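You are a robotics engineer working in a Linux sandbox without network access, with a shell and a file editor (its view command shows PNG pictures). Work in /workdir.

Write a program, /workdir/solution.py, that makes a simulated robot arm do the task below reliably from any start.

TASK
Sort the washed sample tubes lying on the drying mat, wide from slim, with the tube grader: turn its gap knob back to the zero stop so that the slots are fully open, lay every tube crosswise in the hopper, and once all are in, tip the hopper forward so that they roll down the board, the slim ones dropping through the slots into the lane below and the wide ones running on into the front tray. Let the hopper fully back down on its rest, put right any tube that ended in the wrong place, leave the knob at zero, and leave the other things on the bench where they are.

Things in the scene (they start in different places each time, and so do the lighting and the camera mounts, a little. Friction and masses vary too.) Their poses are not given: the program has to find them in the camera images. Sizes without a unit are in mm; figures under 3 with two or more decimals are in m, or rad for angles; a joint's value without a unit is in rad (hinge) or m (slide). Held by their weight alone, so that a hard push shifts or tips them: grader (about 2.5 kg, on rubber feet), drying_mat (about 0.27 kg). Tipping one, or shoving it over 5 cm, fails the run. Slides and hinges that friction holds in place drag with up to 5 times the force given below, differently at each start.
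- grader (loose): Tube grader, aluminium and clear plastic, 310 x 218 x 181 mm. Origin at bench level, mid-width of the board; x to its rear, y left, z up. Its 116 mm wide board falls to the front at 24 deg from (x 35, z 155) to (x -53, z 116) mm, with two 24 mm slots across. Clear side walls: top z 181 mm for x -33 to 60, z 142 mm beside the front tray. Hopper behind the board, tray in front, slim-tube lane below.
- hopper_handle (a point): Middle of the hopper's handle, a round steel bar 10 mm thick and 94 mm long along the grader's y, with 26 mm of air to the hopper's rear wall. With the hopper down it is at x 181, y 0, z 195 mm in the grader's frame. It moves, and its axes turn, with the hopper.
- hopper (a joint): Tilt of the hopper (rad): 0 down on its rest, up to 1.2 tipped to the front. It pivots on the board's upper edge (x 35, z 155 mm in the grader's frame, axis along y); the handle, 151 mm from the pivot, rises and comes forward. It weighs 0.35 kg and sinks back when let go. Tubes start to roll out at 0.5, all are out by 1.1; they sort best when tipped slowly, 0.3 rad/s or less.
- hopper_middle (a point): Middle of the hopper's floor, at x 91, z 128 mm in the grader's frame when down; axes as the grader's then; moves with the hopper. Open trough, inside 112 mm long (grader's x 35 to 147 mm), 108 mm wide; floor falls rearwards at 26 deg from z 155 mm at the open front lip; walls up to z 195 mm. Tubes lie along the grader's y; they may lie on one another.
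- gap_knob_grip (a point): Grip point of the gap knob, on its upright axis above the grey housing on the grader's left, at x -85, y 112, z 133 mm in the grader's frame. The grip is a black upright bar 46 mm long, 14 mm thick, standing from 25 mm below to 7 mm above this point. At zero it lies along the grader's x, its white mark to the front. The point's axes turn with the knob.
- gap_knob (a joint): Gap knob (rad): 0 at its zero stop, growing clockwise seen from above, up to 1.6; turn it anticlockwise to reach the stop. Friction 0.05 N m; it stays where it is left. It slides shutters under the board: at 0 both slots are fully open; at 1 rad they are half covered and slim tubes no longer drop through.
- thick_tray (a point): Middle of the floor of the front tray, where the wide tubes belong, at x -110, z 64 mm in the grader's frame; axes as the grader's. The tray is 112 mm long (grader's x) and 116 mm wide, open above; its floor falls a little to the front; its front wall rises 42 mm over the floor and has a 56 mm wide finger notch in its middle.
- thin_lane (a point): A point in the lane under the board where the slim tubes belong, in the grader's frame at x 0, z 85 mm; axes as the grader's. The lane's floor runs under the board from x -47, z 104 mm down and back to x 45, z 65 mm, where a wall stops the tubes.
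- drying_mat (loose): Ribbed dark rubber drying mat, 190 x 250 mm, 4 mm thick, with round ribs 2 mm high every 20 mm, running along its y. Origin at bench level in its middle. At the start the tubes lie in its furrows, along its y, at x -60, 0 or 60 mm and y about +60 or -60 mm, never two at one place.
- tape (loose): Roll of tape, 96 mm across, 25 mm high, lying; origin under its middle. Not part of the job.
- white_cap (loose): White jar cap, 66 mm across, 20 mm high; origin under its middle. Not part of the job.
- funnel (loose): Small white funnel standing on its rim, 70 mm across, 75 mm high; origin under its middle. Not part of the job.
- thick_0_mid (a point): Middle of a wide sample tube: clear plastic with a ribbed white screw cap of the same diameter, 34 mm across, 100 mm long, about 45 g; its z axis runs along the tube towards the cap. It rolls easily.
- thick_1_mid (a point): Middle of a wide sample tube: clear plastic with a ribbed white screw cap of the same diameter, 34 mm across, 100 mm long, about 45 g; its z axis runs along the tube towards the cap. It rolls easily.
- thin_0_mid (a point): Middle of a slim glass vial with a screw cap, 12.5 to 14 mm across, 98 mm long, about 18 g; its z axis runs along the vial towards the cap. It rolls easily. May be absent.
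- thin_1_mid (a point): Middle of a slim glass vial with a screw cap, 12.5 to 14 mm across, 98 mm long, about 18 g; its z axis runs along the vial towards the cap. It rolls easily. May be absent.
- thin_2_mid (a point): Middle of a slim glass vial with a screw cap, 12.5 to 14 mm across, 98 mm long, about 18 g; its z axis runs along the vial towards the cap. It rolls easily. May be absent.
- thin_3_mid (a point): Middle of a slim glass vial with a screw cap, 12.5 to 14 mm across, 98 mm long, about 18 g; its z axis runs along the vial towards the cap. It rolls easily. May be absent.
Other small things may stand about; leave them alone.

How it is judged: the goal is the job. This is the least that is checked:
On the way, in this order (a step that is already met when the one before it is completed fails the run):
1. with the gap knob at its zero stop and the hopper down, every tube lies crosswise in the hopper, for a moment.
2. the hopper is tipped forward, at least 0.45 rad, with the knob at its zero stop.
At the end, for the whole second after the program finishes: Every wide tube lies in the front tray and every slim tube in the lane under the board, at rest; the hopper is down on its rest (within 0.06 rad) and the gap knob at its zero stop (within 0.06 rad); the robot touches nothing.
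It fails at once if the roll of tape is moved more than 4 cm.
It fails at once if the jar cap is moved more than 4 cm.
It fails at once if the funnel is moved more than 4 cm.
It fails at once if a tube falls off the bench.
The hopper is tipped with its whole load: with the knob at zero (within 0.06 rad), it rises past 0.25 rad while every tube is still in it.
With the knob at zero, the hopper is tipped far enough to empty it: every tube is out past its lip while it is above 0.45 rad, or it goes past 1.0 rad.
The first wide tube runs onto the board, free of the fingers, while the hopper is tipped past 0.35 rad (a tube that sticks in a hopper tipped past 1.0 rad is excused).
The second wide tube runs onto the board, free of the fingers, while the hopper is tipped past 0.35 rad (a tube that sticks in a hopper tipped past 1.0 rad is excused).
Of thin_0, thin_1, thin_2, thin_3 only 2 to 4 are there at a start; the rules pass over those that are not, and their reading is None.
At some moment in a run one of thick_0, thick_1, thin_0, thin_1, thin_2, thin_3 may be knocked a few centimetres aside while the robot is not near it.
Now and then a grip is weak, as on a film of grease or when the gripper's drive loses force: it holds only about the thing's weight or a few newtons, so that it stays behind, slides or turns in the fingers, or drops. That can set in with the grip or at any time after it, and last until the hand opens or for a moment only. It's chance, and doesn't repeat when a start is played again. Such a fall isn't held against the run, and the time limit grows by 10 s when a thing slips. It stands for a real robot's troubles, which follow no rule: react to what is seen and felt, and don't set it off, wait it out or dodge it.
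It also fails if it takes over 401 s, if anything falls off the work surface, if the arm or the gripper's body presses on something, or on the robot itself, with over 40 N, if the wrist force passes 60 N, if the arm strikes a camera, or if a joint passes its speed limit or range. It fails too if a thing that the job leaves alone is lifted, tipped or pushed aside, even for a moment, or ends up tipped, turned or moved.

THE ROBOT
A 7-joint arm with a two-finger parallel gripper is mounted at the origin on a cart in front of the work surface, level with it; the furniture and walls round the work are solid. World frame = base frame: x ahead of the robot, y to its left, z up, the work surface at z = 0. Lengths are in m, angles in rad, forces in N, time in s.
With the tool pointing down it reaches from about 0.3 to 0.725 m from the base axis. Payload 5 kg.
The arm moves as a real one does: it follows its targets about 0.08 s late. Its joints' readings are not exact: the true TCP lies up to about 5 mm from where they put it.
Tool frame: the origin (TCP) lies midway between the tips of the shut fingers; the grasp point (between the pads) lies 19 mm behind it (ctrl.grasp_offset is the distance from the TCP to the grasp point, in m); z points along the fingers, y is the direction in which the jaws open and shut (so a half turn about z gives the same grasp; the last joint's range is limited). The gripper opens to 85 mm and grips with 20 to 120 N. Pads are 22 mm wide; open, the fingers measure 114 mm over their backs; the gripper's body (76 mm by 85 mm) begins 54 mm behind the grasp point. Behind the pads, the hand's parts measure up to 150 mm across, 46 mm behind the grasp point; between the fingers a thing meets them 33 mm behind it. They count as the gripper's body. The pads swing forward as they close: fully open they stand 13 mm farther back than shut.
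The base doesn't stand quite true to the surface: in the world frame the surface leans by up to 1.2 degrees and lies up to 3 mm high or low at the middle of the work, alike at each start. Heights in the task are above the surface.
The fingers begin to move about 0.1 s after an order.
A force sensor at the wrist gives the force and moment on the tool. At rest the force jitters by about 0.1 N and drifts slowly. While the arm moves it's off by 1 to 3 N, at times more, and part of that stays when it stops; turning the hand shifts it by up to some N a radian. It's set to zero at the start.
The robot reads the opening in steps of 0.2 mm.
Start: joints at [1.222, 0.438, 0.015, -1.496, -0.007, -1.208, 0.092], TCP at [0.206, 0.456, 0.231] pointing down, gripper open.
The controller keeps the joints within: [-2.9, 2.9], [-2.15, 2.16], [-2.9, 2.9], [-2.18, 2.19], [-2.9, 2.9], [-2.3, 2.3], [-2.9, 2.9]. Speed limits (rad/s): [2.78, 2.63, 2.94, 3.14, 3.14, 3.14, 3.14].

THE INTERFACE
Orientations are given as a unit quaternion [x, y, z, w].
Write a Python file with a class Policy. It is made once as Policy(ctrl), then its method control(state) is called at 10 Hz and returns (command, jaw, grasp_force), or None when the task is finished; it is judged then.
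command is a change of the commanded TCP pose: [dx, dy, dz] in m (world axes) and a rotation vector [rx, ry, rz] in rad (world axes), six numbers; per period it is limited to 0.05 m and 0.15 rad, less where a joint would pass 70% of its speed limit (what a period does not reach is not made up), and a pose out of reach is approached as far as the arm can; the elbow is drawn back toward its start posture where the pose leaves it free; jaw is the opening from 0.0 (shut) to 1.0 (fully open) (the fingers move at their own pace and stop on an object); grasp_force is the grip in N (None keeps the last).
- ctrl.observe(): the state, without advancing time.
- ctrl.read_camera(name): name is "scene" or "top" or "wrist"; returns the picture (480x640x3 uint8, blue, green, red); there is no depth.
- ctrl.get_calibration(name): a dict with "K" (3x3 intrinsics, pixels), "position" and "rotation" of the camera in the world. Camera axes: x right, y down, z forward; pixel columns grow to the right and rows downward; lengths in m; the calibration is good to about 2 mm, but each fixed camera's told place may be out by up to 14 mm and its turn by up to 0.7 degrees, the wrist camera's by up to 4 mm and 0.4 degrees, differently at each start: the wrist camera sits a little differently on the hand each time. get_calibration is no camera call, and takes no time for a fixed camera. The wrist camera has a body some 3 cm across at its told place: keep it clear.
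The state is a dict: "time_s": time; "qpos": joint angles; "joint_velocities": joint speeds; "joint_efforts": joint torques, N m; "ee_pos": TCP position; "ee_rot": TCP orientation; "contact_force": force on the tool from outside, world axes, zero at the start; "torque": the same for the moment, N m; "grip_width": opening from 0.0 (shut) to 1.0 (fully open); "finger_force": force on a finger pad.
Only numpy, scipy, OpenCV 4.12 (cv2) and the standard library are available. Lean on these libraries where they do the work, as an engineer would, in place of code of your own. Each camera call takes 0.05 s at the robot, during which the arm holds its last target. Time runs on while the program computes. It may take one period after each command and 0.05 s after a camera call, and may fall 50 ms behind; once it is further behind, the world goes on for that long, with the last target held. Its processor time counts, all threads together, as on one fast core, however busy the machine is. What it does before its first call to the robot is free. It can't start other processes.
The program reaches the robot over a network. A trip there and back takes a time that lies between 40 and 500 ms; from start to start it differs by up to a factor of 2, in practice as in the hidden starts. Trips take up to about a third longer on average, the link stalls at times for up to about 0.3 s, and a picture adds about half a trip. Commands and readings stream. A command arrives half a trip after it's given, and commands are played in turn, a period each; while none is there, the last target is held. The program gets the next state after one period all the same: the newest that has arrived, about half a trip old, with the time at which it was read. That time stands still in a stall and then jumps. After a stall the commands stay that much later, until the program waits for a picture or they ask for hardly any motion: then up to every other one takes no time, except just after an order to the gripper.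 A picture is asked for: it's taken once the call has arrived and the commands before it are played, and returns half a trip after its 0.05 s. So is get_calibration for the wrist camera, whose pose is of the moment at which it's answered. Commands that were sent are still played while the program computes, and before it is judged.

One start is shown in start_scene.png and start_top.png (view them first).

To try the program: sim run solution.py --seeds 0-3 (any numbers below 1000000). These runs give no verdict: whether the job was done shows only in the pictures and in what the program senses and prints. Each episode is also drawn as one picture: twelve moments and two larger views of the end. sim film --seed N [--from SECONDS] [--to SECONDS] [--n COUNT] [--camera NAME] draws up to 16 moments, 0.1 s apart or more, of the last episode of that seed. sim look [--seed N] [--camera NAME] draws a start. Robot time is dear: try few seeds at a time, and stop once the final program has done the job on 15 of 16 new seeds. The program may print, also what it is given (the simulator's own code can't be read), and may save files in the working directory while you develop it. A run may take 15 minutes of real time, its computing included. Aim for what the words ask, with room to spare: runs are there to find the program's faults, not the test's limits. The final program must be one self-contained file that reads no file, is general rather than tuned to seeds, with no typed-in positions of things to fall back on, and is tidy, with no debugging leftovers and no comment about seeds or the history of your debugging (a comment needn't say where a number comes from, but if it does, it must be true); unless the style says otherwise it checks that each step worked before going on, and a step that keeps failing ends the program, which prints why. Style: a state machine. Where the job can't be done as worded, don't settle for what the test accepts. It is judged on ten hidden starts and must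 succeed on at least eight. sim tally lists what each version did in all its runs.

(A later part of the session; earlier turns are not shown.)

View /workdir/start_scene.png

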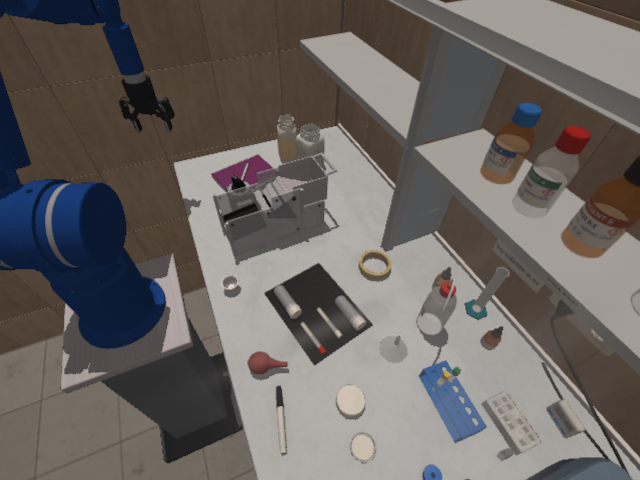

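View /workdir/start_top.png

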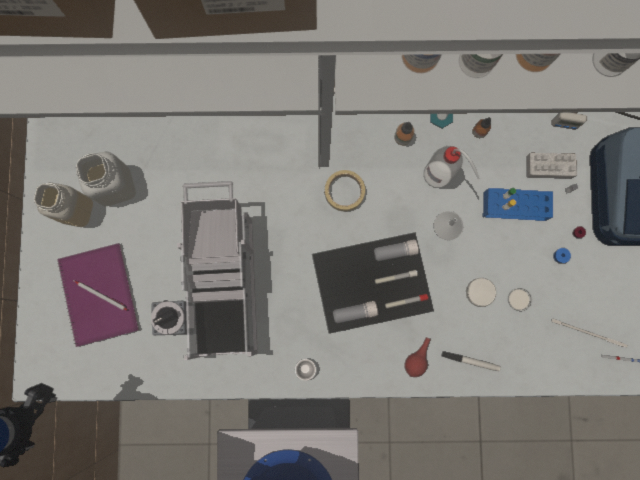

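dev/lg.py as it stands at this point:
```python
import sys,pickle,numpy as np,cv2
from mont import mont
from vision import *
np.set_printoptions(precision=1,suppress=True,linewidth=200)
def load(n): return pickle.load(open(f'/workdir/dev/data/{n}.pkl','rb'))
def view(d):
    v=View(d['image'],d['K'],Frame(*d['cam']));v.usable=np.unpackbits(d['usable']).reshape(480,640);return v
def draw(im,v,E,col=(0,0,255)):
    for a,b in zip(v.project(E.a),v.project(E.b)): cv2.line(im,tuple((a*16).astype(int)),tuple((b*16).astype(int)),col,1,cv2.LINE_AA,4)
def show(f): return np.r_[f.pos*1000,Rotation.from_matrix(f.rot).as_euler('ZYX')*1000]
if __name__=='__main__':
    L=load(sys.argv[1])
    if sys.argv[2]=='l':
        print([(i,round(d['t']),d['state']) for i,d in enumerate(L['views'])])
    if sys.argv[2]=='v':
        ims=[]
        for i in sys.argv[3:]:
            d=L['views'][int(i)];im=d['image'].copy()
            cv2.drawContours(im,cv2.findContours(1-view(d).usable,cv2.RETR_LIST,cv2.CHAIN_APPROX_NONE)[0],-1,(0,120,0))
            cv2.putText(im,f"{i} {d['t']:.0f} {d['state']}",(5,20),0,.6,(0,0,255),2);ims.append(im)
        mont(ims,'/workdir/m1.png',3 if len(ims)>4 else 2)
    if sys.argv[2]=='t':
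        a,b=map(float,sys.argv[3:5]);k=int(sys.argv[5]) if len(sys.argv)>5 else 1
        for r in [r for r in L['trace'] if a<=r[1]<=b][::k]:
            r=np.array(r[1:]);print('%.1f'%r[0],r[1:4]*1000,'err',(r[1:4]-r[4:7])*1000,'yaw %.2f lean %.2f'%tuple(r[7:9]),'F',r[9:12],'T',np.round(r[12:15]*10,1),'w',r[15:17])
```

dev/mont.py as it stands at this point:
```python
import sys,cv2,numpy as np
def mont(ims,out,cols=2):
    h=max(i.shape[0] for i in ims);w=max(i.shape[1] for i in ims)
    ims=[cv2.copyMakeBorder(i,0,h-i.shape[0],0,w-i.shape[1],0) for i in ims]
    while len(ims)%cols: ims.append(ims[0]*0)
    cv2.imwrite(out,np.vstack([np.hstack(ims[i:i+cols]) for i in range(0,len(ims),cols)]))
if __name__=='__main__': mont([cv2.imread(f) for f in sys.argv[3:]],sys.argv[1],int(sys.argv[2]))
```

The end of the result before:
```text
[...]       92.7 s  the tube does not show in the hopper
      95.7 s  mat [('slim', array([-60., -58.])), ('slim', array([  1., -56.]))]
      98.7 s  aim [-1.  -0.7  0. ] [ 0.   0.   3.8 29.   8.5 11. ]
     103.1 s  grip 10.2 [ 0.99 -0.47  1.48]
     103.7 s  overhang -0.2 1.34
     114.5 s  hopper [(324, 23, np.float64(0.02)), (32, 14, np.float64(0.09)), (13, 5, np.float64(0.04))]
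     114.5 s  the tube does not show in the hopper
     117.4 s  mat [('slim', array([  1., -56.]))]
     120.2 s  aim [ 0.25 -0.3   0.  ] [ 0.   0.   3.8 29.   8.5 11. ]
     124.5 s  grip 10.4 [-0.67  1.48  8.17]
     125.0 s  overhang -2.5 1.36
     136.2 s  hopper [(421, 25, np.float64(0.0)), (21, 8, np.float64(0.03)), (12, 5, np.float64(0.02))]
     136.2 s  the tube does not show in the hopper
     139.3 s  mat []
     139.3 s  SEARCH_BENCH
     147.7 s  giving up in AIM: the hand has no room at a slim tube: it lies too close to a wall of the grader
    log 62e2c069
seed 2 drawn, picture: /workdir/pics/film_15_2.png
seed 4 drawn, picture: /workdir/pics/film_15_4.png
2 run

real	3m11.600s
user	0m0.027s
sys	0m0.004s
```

```bash
cd /workdir/dev; cat > t6.py <<'E'
from lg import *
ims=[]
for n in ('73b912c0','62e2c069'):
    L=load(n);V=[d for d in L['views'] if d['state'] in('VIEW_EMPTY','CHECK_LOAD')]
    for d in V: ims.append(cv2.resize(d['image'][40:320,250:530],None,fx=1.15,fy=1.15))
    for a,b in zip(V[:1]+V,V):
        A,B=(cv2.GaussianBlur(x['image'].astype('f4'),(0,0),1)+20 for x in (a,b));r=np.log(B/A);r=np.abs(r-np.median(r[100:250,330:450],axis=(0,1))).max(2)
        ims.append(cv2.resize(cv2.cvtColor(np.clip(r*1275,0,255).astype('u1'),cv2.COLOR_GRAY2BGR)[40:320,250:530],None,fx=1.15,fy=1.15))
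mont(ims,'../m1.png',6)
ims=[]
for n in ('73b912c0','62e2c069'):
    L=load(n);V=[d for d in L['views'] if d['state'] in('SURVEY','SEARCH_BENCH')]
    a,b=V;A,B=(cv2.GaussianBlur(x['image'].astype('f4'),(0,0),1)+20 for x in (a,b));r=np.log(B/A);r=np.abs(r-np.median(r,axis=(0,1))).max(2)
    ims+=[b['image'],cv2.cvtColor((r>.06).astype('u1')*255,cv2.COLOR_GRAY2BGR)]
mont(ims,'../m2.png')
E
python3 t6.py; python3 lg.py 73b912c0 t 103 128 10
```

View /workdir/m1.png

View /workdir/m2.png

```text
103.0 [ 543.3 -160.6   85.1] err [  3.  -40.1   1.5] yaw 1.47 lean 0.03 F [-1.4  0.7 -1.5] T [-0.3  0.1  0. ] w [28.  0.]
104.0 [538.  -63.4  74.9] err [ 2.3 -6.4 23.6] yaw 1.44 lean 0.03 F [ 1.2 -0.3  0.6] T [0.1 0.1 0.1] w [0. 0.]
105.0 [535.7 -56.8  50.9] err [-0.1  0.2  0.6] yaw 1.44 lean 0.03 F [-0.   0.4 -0.3] T [-0.1  0.1 -0. ] w [0. 0.]
106.0 [536.3 -56.8  50.6] err [0.5 0.2 2.3] yaw 1.44 lean 0.03 F [0.1 0.3 0.2] T [0.  0.2 0.2] w [0. 0.]
107.1 [536.3 -56.2  47.8] err [0.4 0.7 1.5] yaw 1.44 lean 0.03 F [-0.3  0.4  0.4] T [-0.1  0.1  0. ] w [0. 0.]
108.0 [535.9 -56.2  45.7] err [-0.   0.7  1.4] yaw 1.44 lean 0.03 F [ 0.1  0.5 -0.1] T [-0.   0.2  0.1] w [0. 0.]
109.1 [536.5 -56.2  43.8] err [0.4 0.7 1.5] yaw 1.44 lean 0.03 F [ 0.6  0.1 -0.2] T [0.1 0.1 0.1] w [0. 0.]
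110.0 [536.3 -57.1  41.9] err [ 0.2 -0.2  1.5] yaw 1.44 lean 0.03 F [-0.1 -0.  -0.4] T [0.  0.1 0.1] w [0. 0.]
111.0 [536.3 -57.6  39.9] err [ 0.2 -0.7  1.6] yaw 1.44 lean 0.03 F [-0.6  0.1 -0.5] T [ 0.   0.2 -0. ] w [0. 0.]
112.0 [536.2 -57.6  37.9] err [ 0.  -0.7  1.6] yaw 1.44 lean 0.03 F [-0.1 -0.5  0.2] T [0.2 0.1 0.1] w [0. 0.]
113.1 [536.8 -55.8  35.8] err [0.5 1.  1.5] yaw 1.44 lean 0.03 F [-0.3 -0.   0. ] T [-0.1  0.2  0.1] w [0. 0.]
114.0 [536.3 -55.8  33.7] err [-0.   1.1  1.3] yaw 1.44 lean 0.03 F [-0.3  0.4 -0.2] T [-0.   0.2  0.1] w [0. 0.]
115.1 [536.9 -57.   32. ] err [ 0.6 -0.1  1.6] yaw 1.44 lean 0.03 F [ 0.5  0.3 -0.1] T [-0.1  0.2  0.1] w [0. 0.]
116.0 [536.5 -56.7  29.8] err [0.1 0.1 1.4] yaw 1.44 lean 0.03 F [-0.3  0.  -0.2] T [0.1 0.2 0. ] w [0. 0.]
117.0 [536.8 -56.7  27.9] err [0.3 0.1 1.5] yaw 1.44 lean 0.03 F [-0.1 -0.1 -0.2] T [ 0.   0.1 -0.1] w [0. 0.]
117.9 [537.1 -56.7  26.2] err [0.6 0.1 1.8] yaw 1.44 lean 0.03 F [-0.4  0.4  0.2] T [ 0.  -0.   0.2] w [0. 0.]
119.0 [536.5 -56.1  23.8] err [-0.   0.7  1.4] yaw 1.44 lean 0.03 F [-0.2  0.2 -0.2] T [-0.1  0.3  0. ] w [0. 0.]
120.0 [537.  -56.1  21.7] err [0.4 0.7 1.3] yaw 1.44 lean 0.03 F [-0.3 -0.1  0. ] T [-0.1  0.1 -0. ] w [0. 0.]
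121.0 [537.3 -56.1  20. ] err [0.6 0.7 1.5] yaw 1.44 lean 0.03 F [-0.1  0.1 -0. ] T [ 0.1  0.2 -0.1] w [0. 0.]
122.0 [536.5 -57.1  17.9] err [-0.2 -0.3  1.4] yaw 1.44 lean 0.03 F [ 0.1  0.5 -0.1] T [0.1 0.1 0.1] w [0. 0.]
123.0 [536.8 -56.8  15.9] err [ 0.  -0.1  1.4] yaw 1.44 lean 0.03 F [0.  0.2 0.2] T [0.1 0.2 0. ] w [0. 0.]
124.0 [536.9 -56.9  14.8] err [ 1.7 11.8  0.7] yaw 1.44 lean 0.03 F [0.3 0.1 0.3] T [0.3 0.2 0.1] w [0. 0.]
125.0 [533.6 -81.8  14.2] err [ 1.3 10.8  0.3] yaw 1.44 lean 0.03 F [-0.3 -0.1 -0.6] T [ 0.   0.  -0.1] w [0. 0.]
126.0 [ 531.5 -105.1   14.5] err [1.4 4.2 0.8] yaw 1.44 lean 0.03 F [ 0.2 -0.2 -1. ] T [ 0.3  0.1 -0.1] w [0. 0.]
127.0 [ 530.3 -109.    14. ] err [-0.3 -3.6 -9.1] yaw 1.44 lean 0.03 F [-0.1  0.1 -0.4] T [-0.3  0.3 -0. ] w [0. 0.]
```

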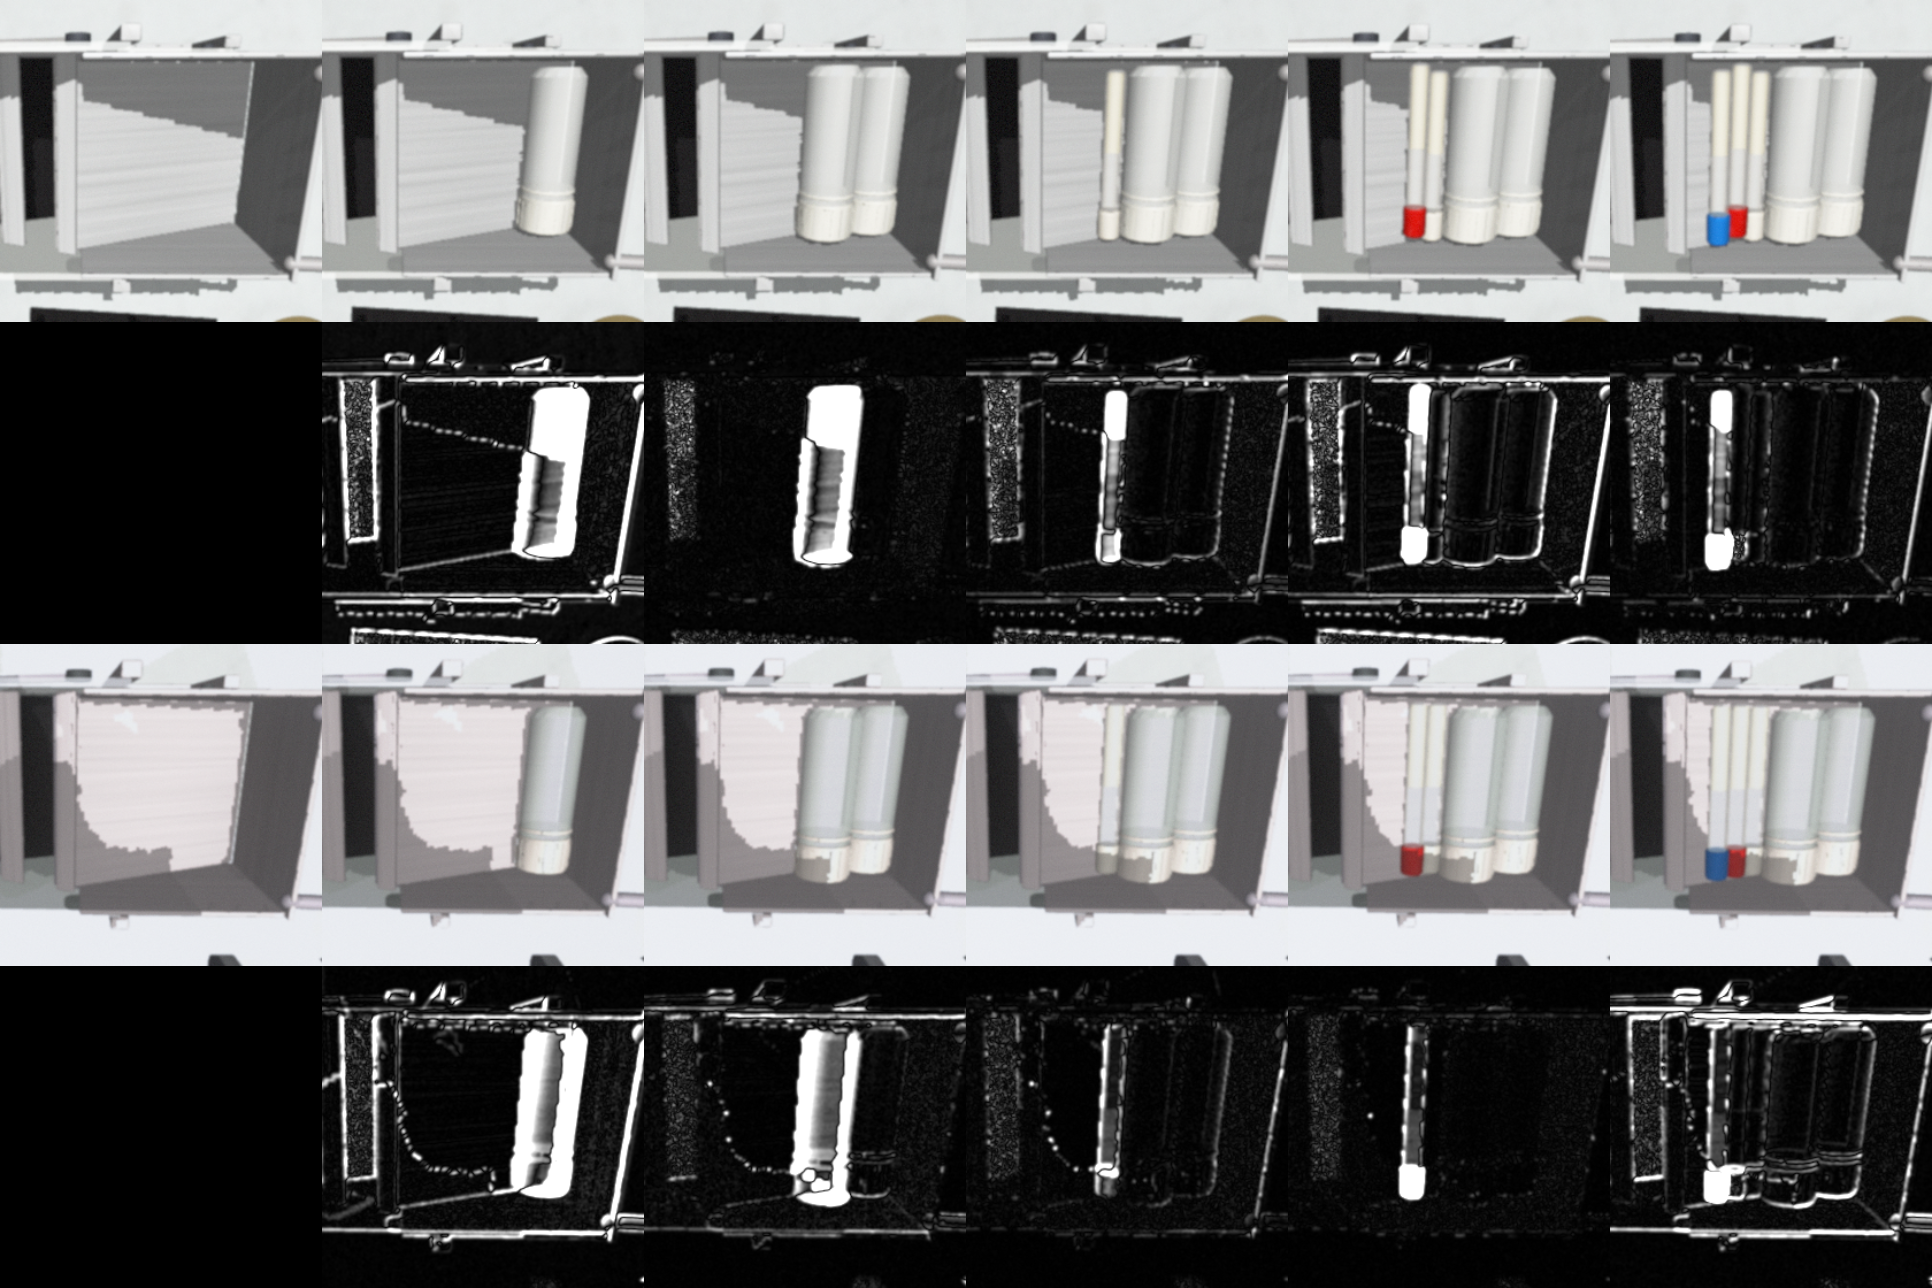

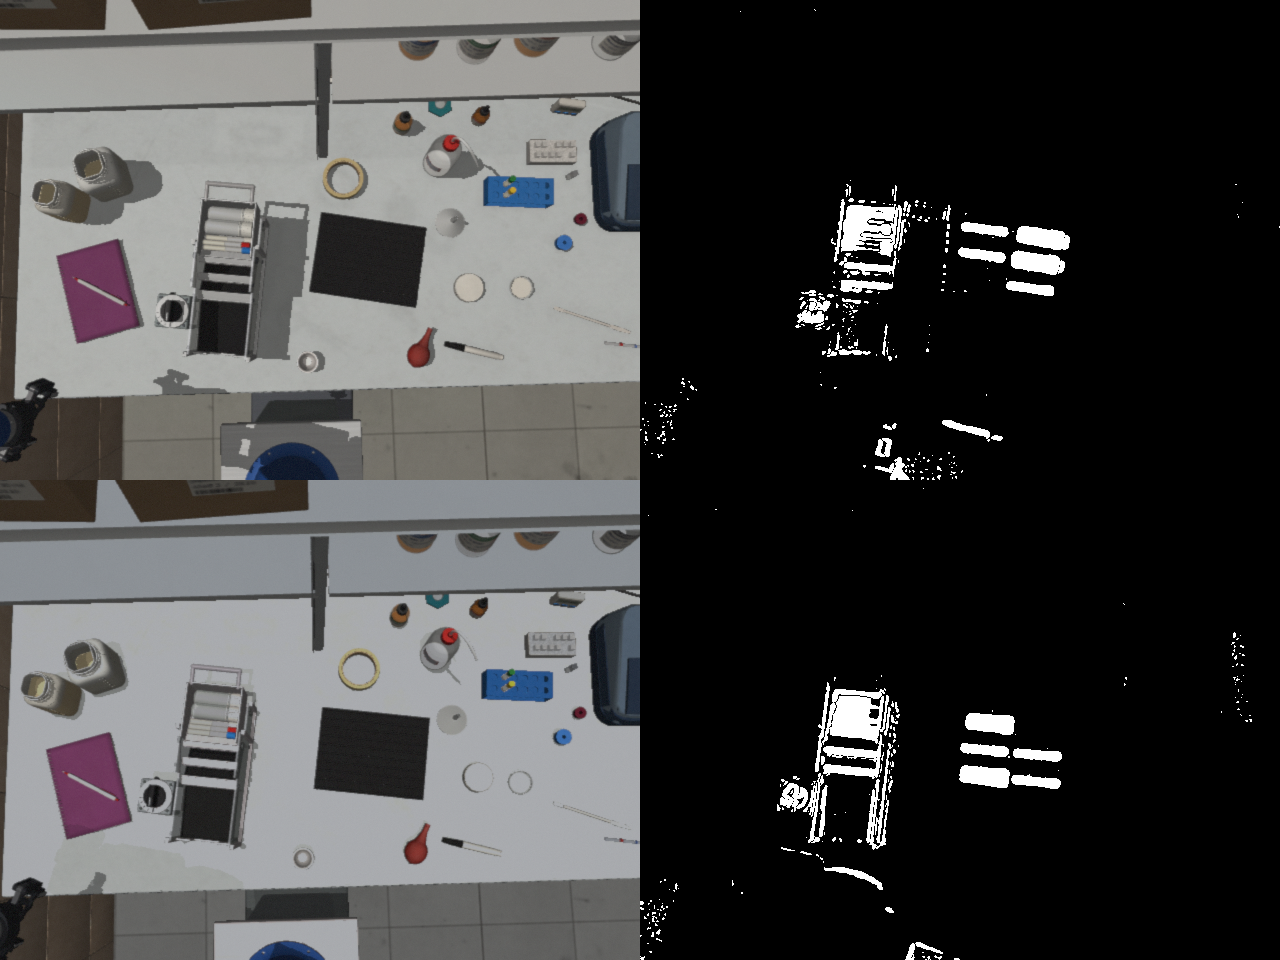

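```bash
cd /workdir/dev; cp data/73b912c0.pkl data/a2.pkl; cp data/62e2c069.pkl data/a4.pkl; cat > t7.py <<'E'
from lg import *
for n in ('a2','a4'):
    L=load(n);V=[d for d in L['views'] if d['state'] in('VIEW_EMPTY','CHECK_LOAD')]
    for thr,sp in ((.04,5),(.035,7),(.04,7)):
      print(n,thr,sp)
      for a,b in zip(V,V[1:]):
        g=Frame(*b['grader']);A,B=view(a),view(b);ins=B.covered(g(box((0.04, -0.05, 0.14), (0.143, 0.05, 0.19))))
        print('   ',[(round(p.area/MM**2),round(p.length/MM),round(float(abs(wrap(p.frame.yaw-g.yaw-np.pi/2,np.pi))),2)) for p in changes(A,B,ins,.15,thr,sp)[:3]])
for n,j in (('bench5',-7),('bench6',-7),('a2',-1),('a4',-1)):
    V=load(n)['views'];a,b=view(V[0]),view(V[j]);m=rough_mat(a);g=rough_grader(a)
    reg=1-(mat_mask(a,m,.004)|a.covered(g(box((-.175,-.075,0),(.195,.075,.2))))|a.covered(g(box((-.13,.06,0),(-.04,.16,.145)))))
    for thr,sp in ((.06,1),(.05,3),(.04,3)):
        print(n,thr,sp,[(round(p.area/MM**2),round(p.length/MM),p.frame.pos[:2]*1000) for p in changes(a,b,reg,.01,thr,sp) if p.area>3e-4])
E
python3 t7.py; cd ..; for s in 8 9 10 11 12 13 14 15 16 17 18 19; do f=$(sim look --seed $s --camera top | awk '{print $2}'); cp $f pics/t$s.png; done; cd dev; python3 -c "
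import cv2;from mont import mont
mont([cv2.putText(cv2.imread(f'../pics/t{s}.png')[130:400,130:500].copy(),str(s),(5,25),0,1,(0,0,255),2) for s in range(8,20)],'../m1.png',4)"
```

View /workdir/m1.png

```text
a2 0.04 5
    [(3613, 104, 0.02)]
    [(3564, 109, 0.01)]
    [(1292, 103, 0.0)]
    [(1356, 104, 0.02), (336, 98, 0.06), (144, 46, 0.0)]
    [(1417, 107, 0.01), (22, 9, 0.01), (13, 5, 0.11)]
a2 0.035 7
    [(3621, 104, 0.01)]
    [(3552, 108, 0.0)]
    [(1129, 105, 0.0)]
    [(1211, 105, 0.02), (228, 61, 0.01), (16, 4, 1.56)]
    [(1302, 107, 0.01)]
a2 0.04 7
    [(3595, 104, 0.02)]
    [(3532, 108, 0.0)]
    [(1042, 103, 0.01)]
    [(1194, 105, 0.02), (18, 5, 0.12), (17, 5, 0.12)]
    [(1279, 107, 0.01)]
a4 0.04 5
    [(3809, 104, 0.07)]
    [(3701, 108, 0.01)]
    [(820, 100, 0.03), (24, 9, 0.06), (8, 3, 0.12)]
    [(1016, 105, 0.03)]
    [(1135, 109, 0.26), (106, 29, 1.26), (86, 27, 1.57)]
a4 0.035 7
    [(3757, 103, 0.02)]
    [(3692, 107, 0.01)]
    [(785, 95, 0.0)]
    [(748, 65, 0.03), (107, 20, 0.09)]
    [(854, 63, 0.0), (33, 8, 0.02), (19, 5, 0.02)]
a4 0.04 7
    [(3740, 103, 0.02)]
    [(3674, 107, 0.01)]
    [(614, 63, 0.01), (88, 21, 0.03)]
    [(741, 65, 0.03), (77, 16, 0.09)]
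    [(796, 58, 0.0), (31, 8, 0.02), (16, 4, 1.57)]
bench5 0.06 1 [(3461, 109, array([ 356.7, -144.5])), (3311, 161, array([83.9, 55.8])), (1521, 101, array([452.4, -36.8])), (1450, 100, array([ 305.8, -146.9])), (1352, 118, array([100.7, -24.2])), (1337, 126, array([235.7, 415.7])), (1065, 99, array([238.3, 598.9])), (905, 56, array([201.9, 581.1])), (833, 71, array([140.8, 601.4])), (604, 53, array([56.6, 63.3])), (360, 41, array([ 626.2, -733.5]))]
bench5 0.05 3 [(5388, 110, array([ 331.8, -142.8])), (4197, 197, array([108.9,  37.7])), (1609, 100, array([453. , -37.1])), (1416, 125, array([235.9, 416.5])), (766, 69, array([255.5, 599.3])), (674, 40, array([56.7, 69.9]))]
bench5 0.04 3 [(5707, 112, array([ 330.7, -143.8])), (4825, 201, array([108.6,  41.1])), (1640, 102, array([452. , -36.9])), (1463, 127, array([235.7, 415.4])), (1081, 90, array([252.3, 600.8])), (688, 42, array([56.7, 68.9])), (320, 45, array([159.2, 619.8]))]
bench6 0.06 1 [(4494, 190, array([169.7, 581. ])), (3390, 104, array([ 403.9, -156.9])), (2082, 84, array([47.6, 50.2])), (1447, 102, array([ 351.5, -164.6])), (1356, 100, array([494.6, -35.4])), (314, 38, array([ 57.9, -17.1]))]
bench6 0.05 3 [(5384, 106, array([ 377.5, -159.1])), (1795, 84, array([47.6, 50.2])), (1456, 103, array([495.8, -35.4])), (763, 61, array([235.9, 546.6]))]
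bench6 0.04 3 [(5985, 108, array([ 377.8, -160.2])), (2226, 104, array([48.8, 42.5])), (1568, 103, array([495.8, -35.4])), (1307, 77, array([236.7, 555.9])), (610, 74, array([153.3, 579.3]))]
a2 0.06 1 [(2236, 87, array([65.1, 86.7])), (1664, 139, array([142.6, -88.5])), (1146, 88, array([177.7, 606.6])), (1099, 41, array([111.4, 111.5])), (660, 112, array([604. , -41.3]))]
a2 0.05 3 [(1687, 138, array([143.4, -87.9])), (1480, 66, array([55.4, 91.7])), (1116, 42, array([111.1, 111.3])), (601, 108, array([604. , -41.2]))]
a2 0.04 3 [(1723, 141, array([143.2, -88.7])), (1624, 78, array([65.2, 91.1])), (1184, 44, array([111.4, 111.4])), (632, 110, array([602.8, -41.1])), (410, 49, array([207.7, 593.4])), (390, 45, array([55.4,  7.6]))]
a4 0.06 1 [(1503, 80, array([81.5, 12.3])), (1294, 137, array([247.5, 159.8])), (856, 46, array([182.1, 591.2])), (379, 79, array([ 724.3, -732.5]))]
a4 0.05 3 [(1583, 136, array([247. , 159.7])), (856, 78, array([81.6, 13.4]))]
a4 0.04 3 [(2441, 244, array([266.2, 207.7])), (1207, 78, array([81.6, 13.4])), (411, 67, array([165.3, 594.4]))]
```

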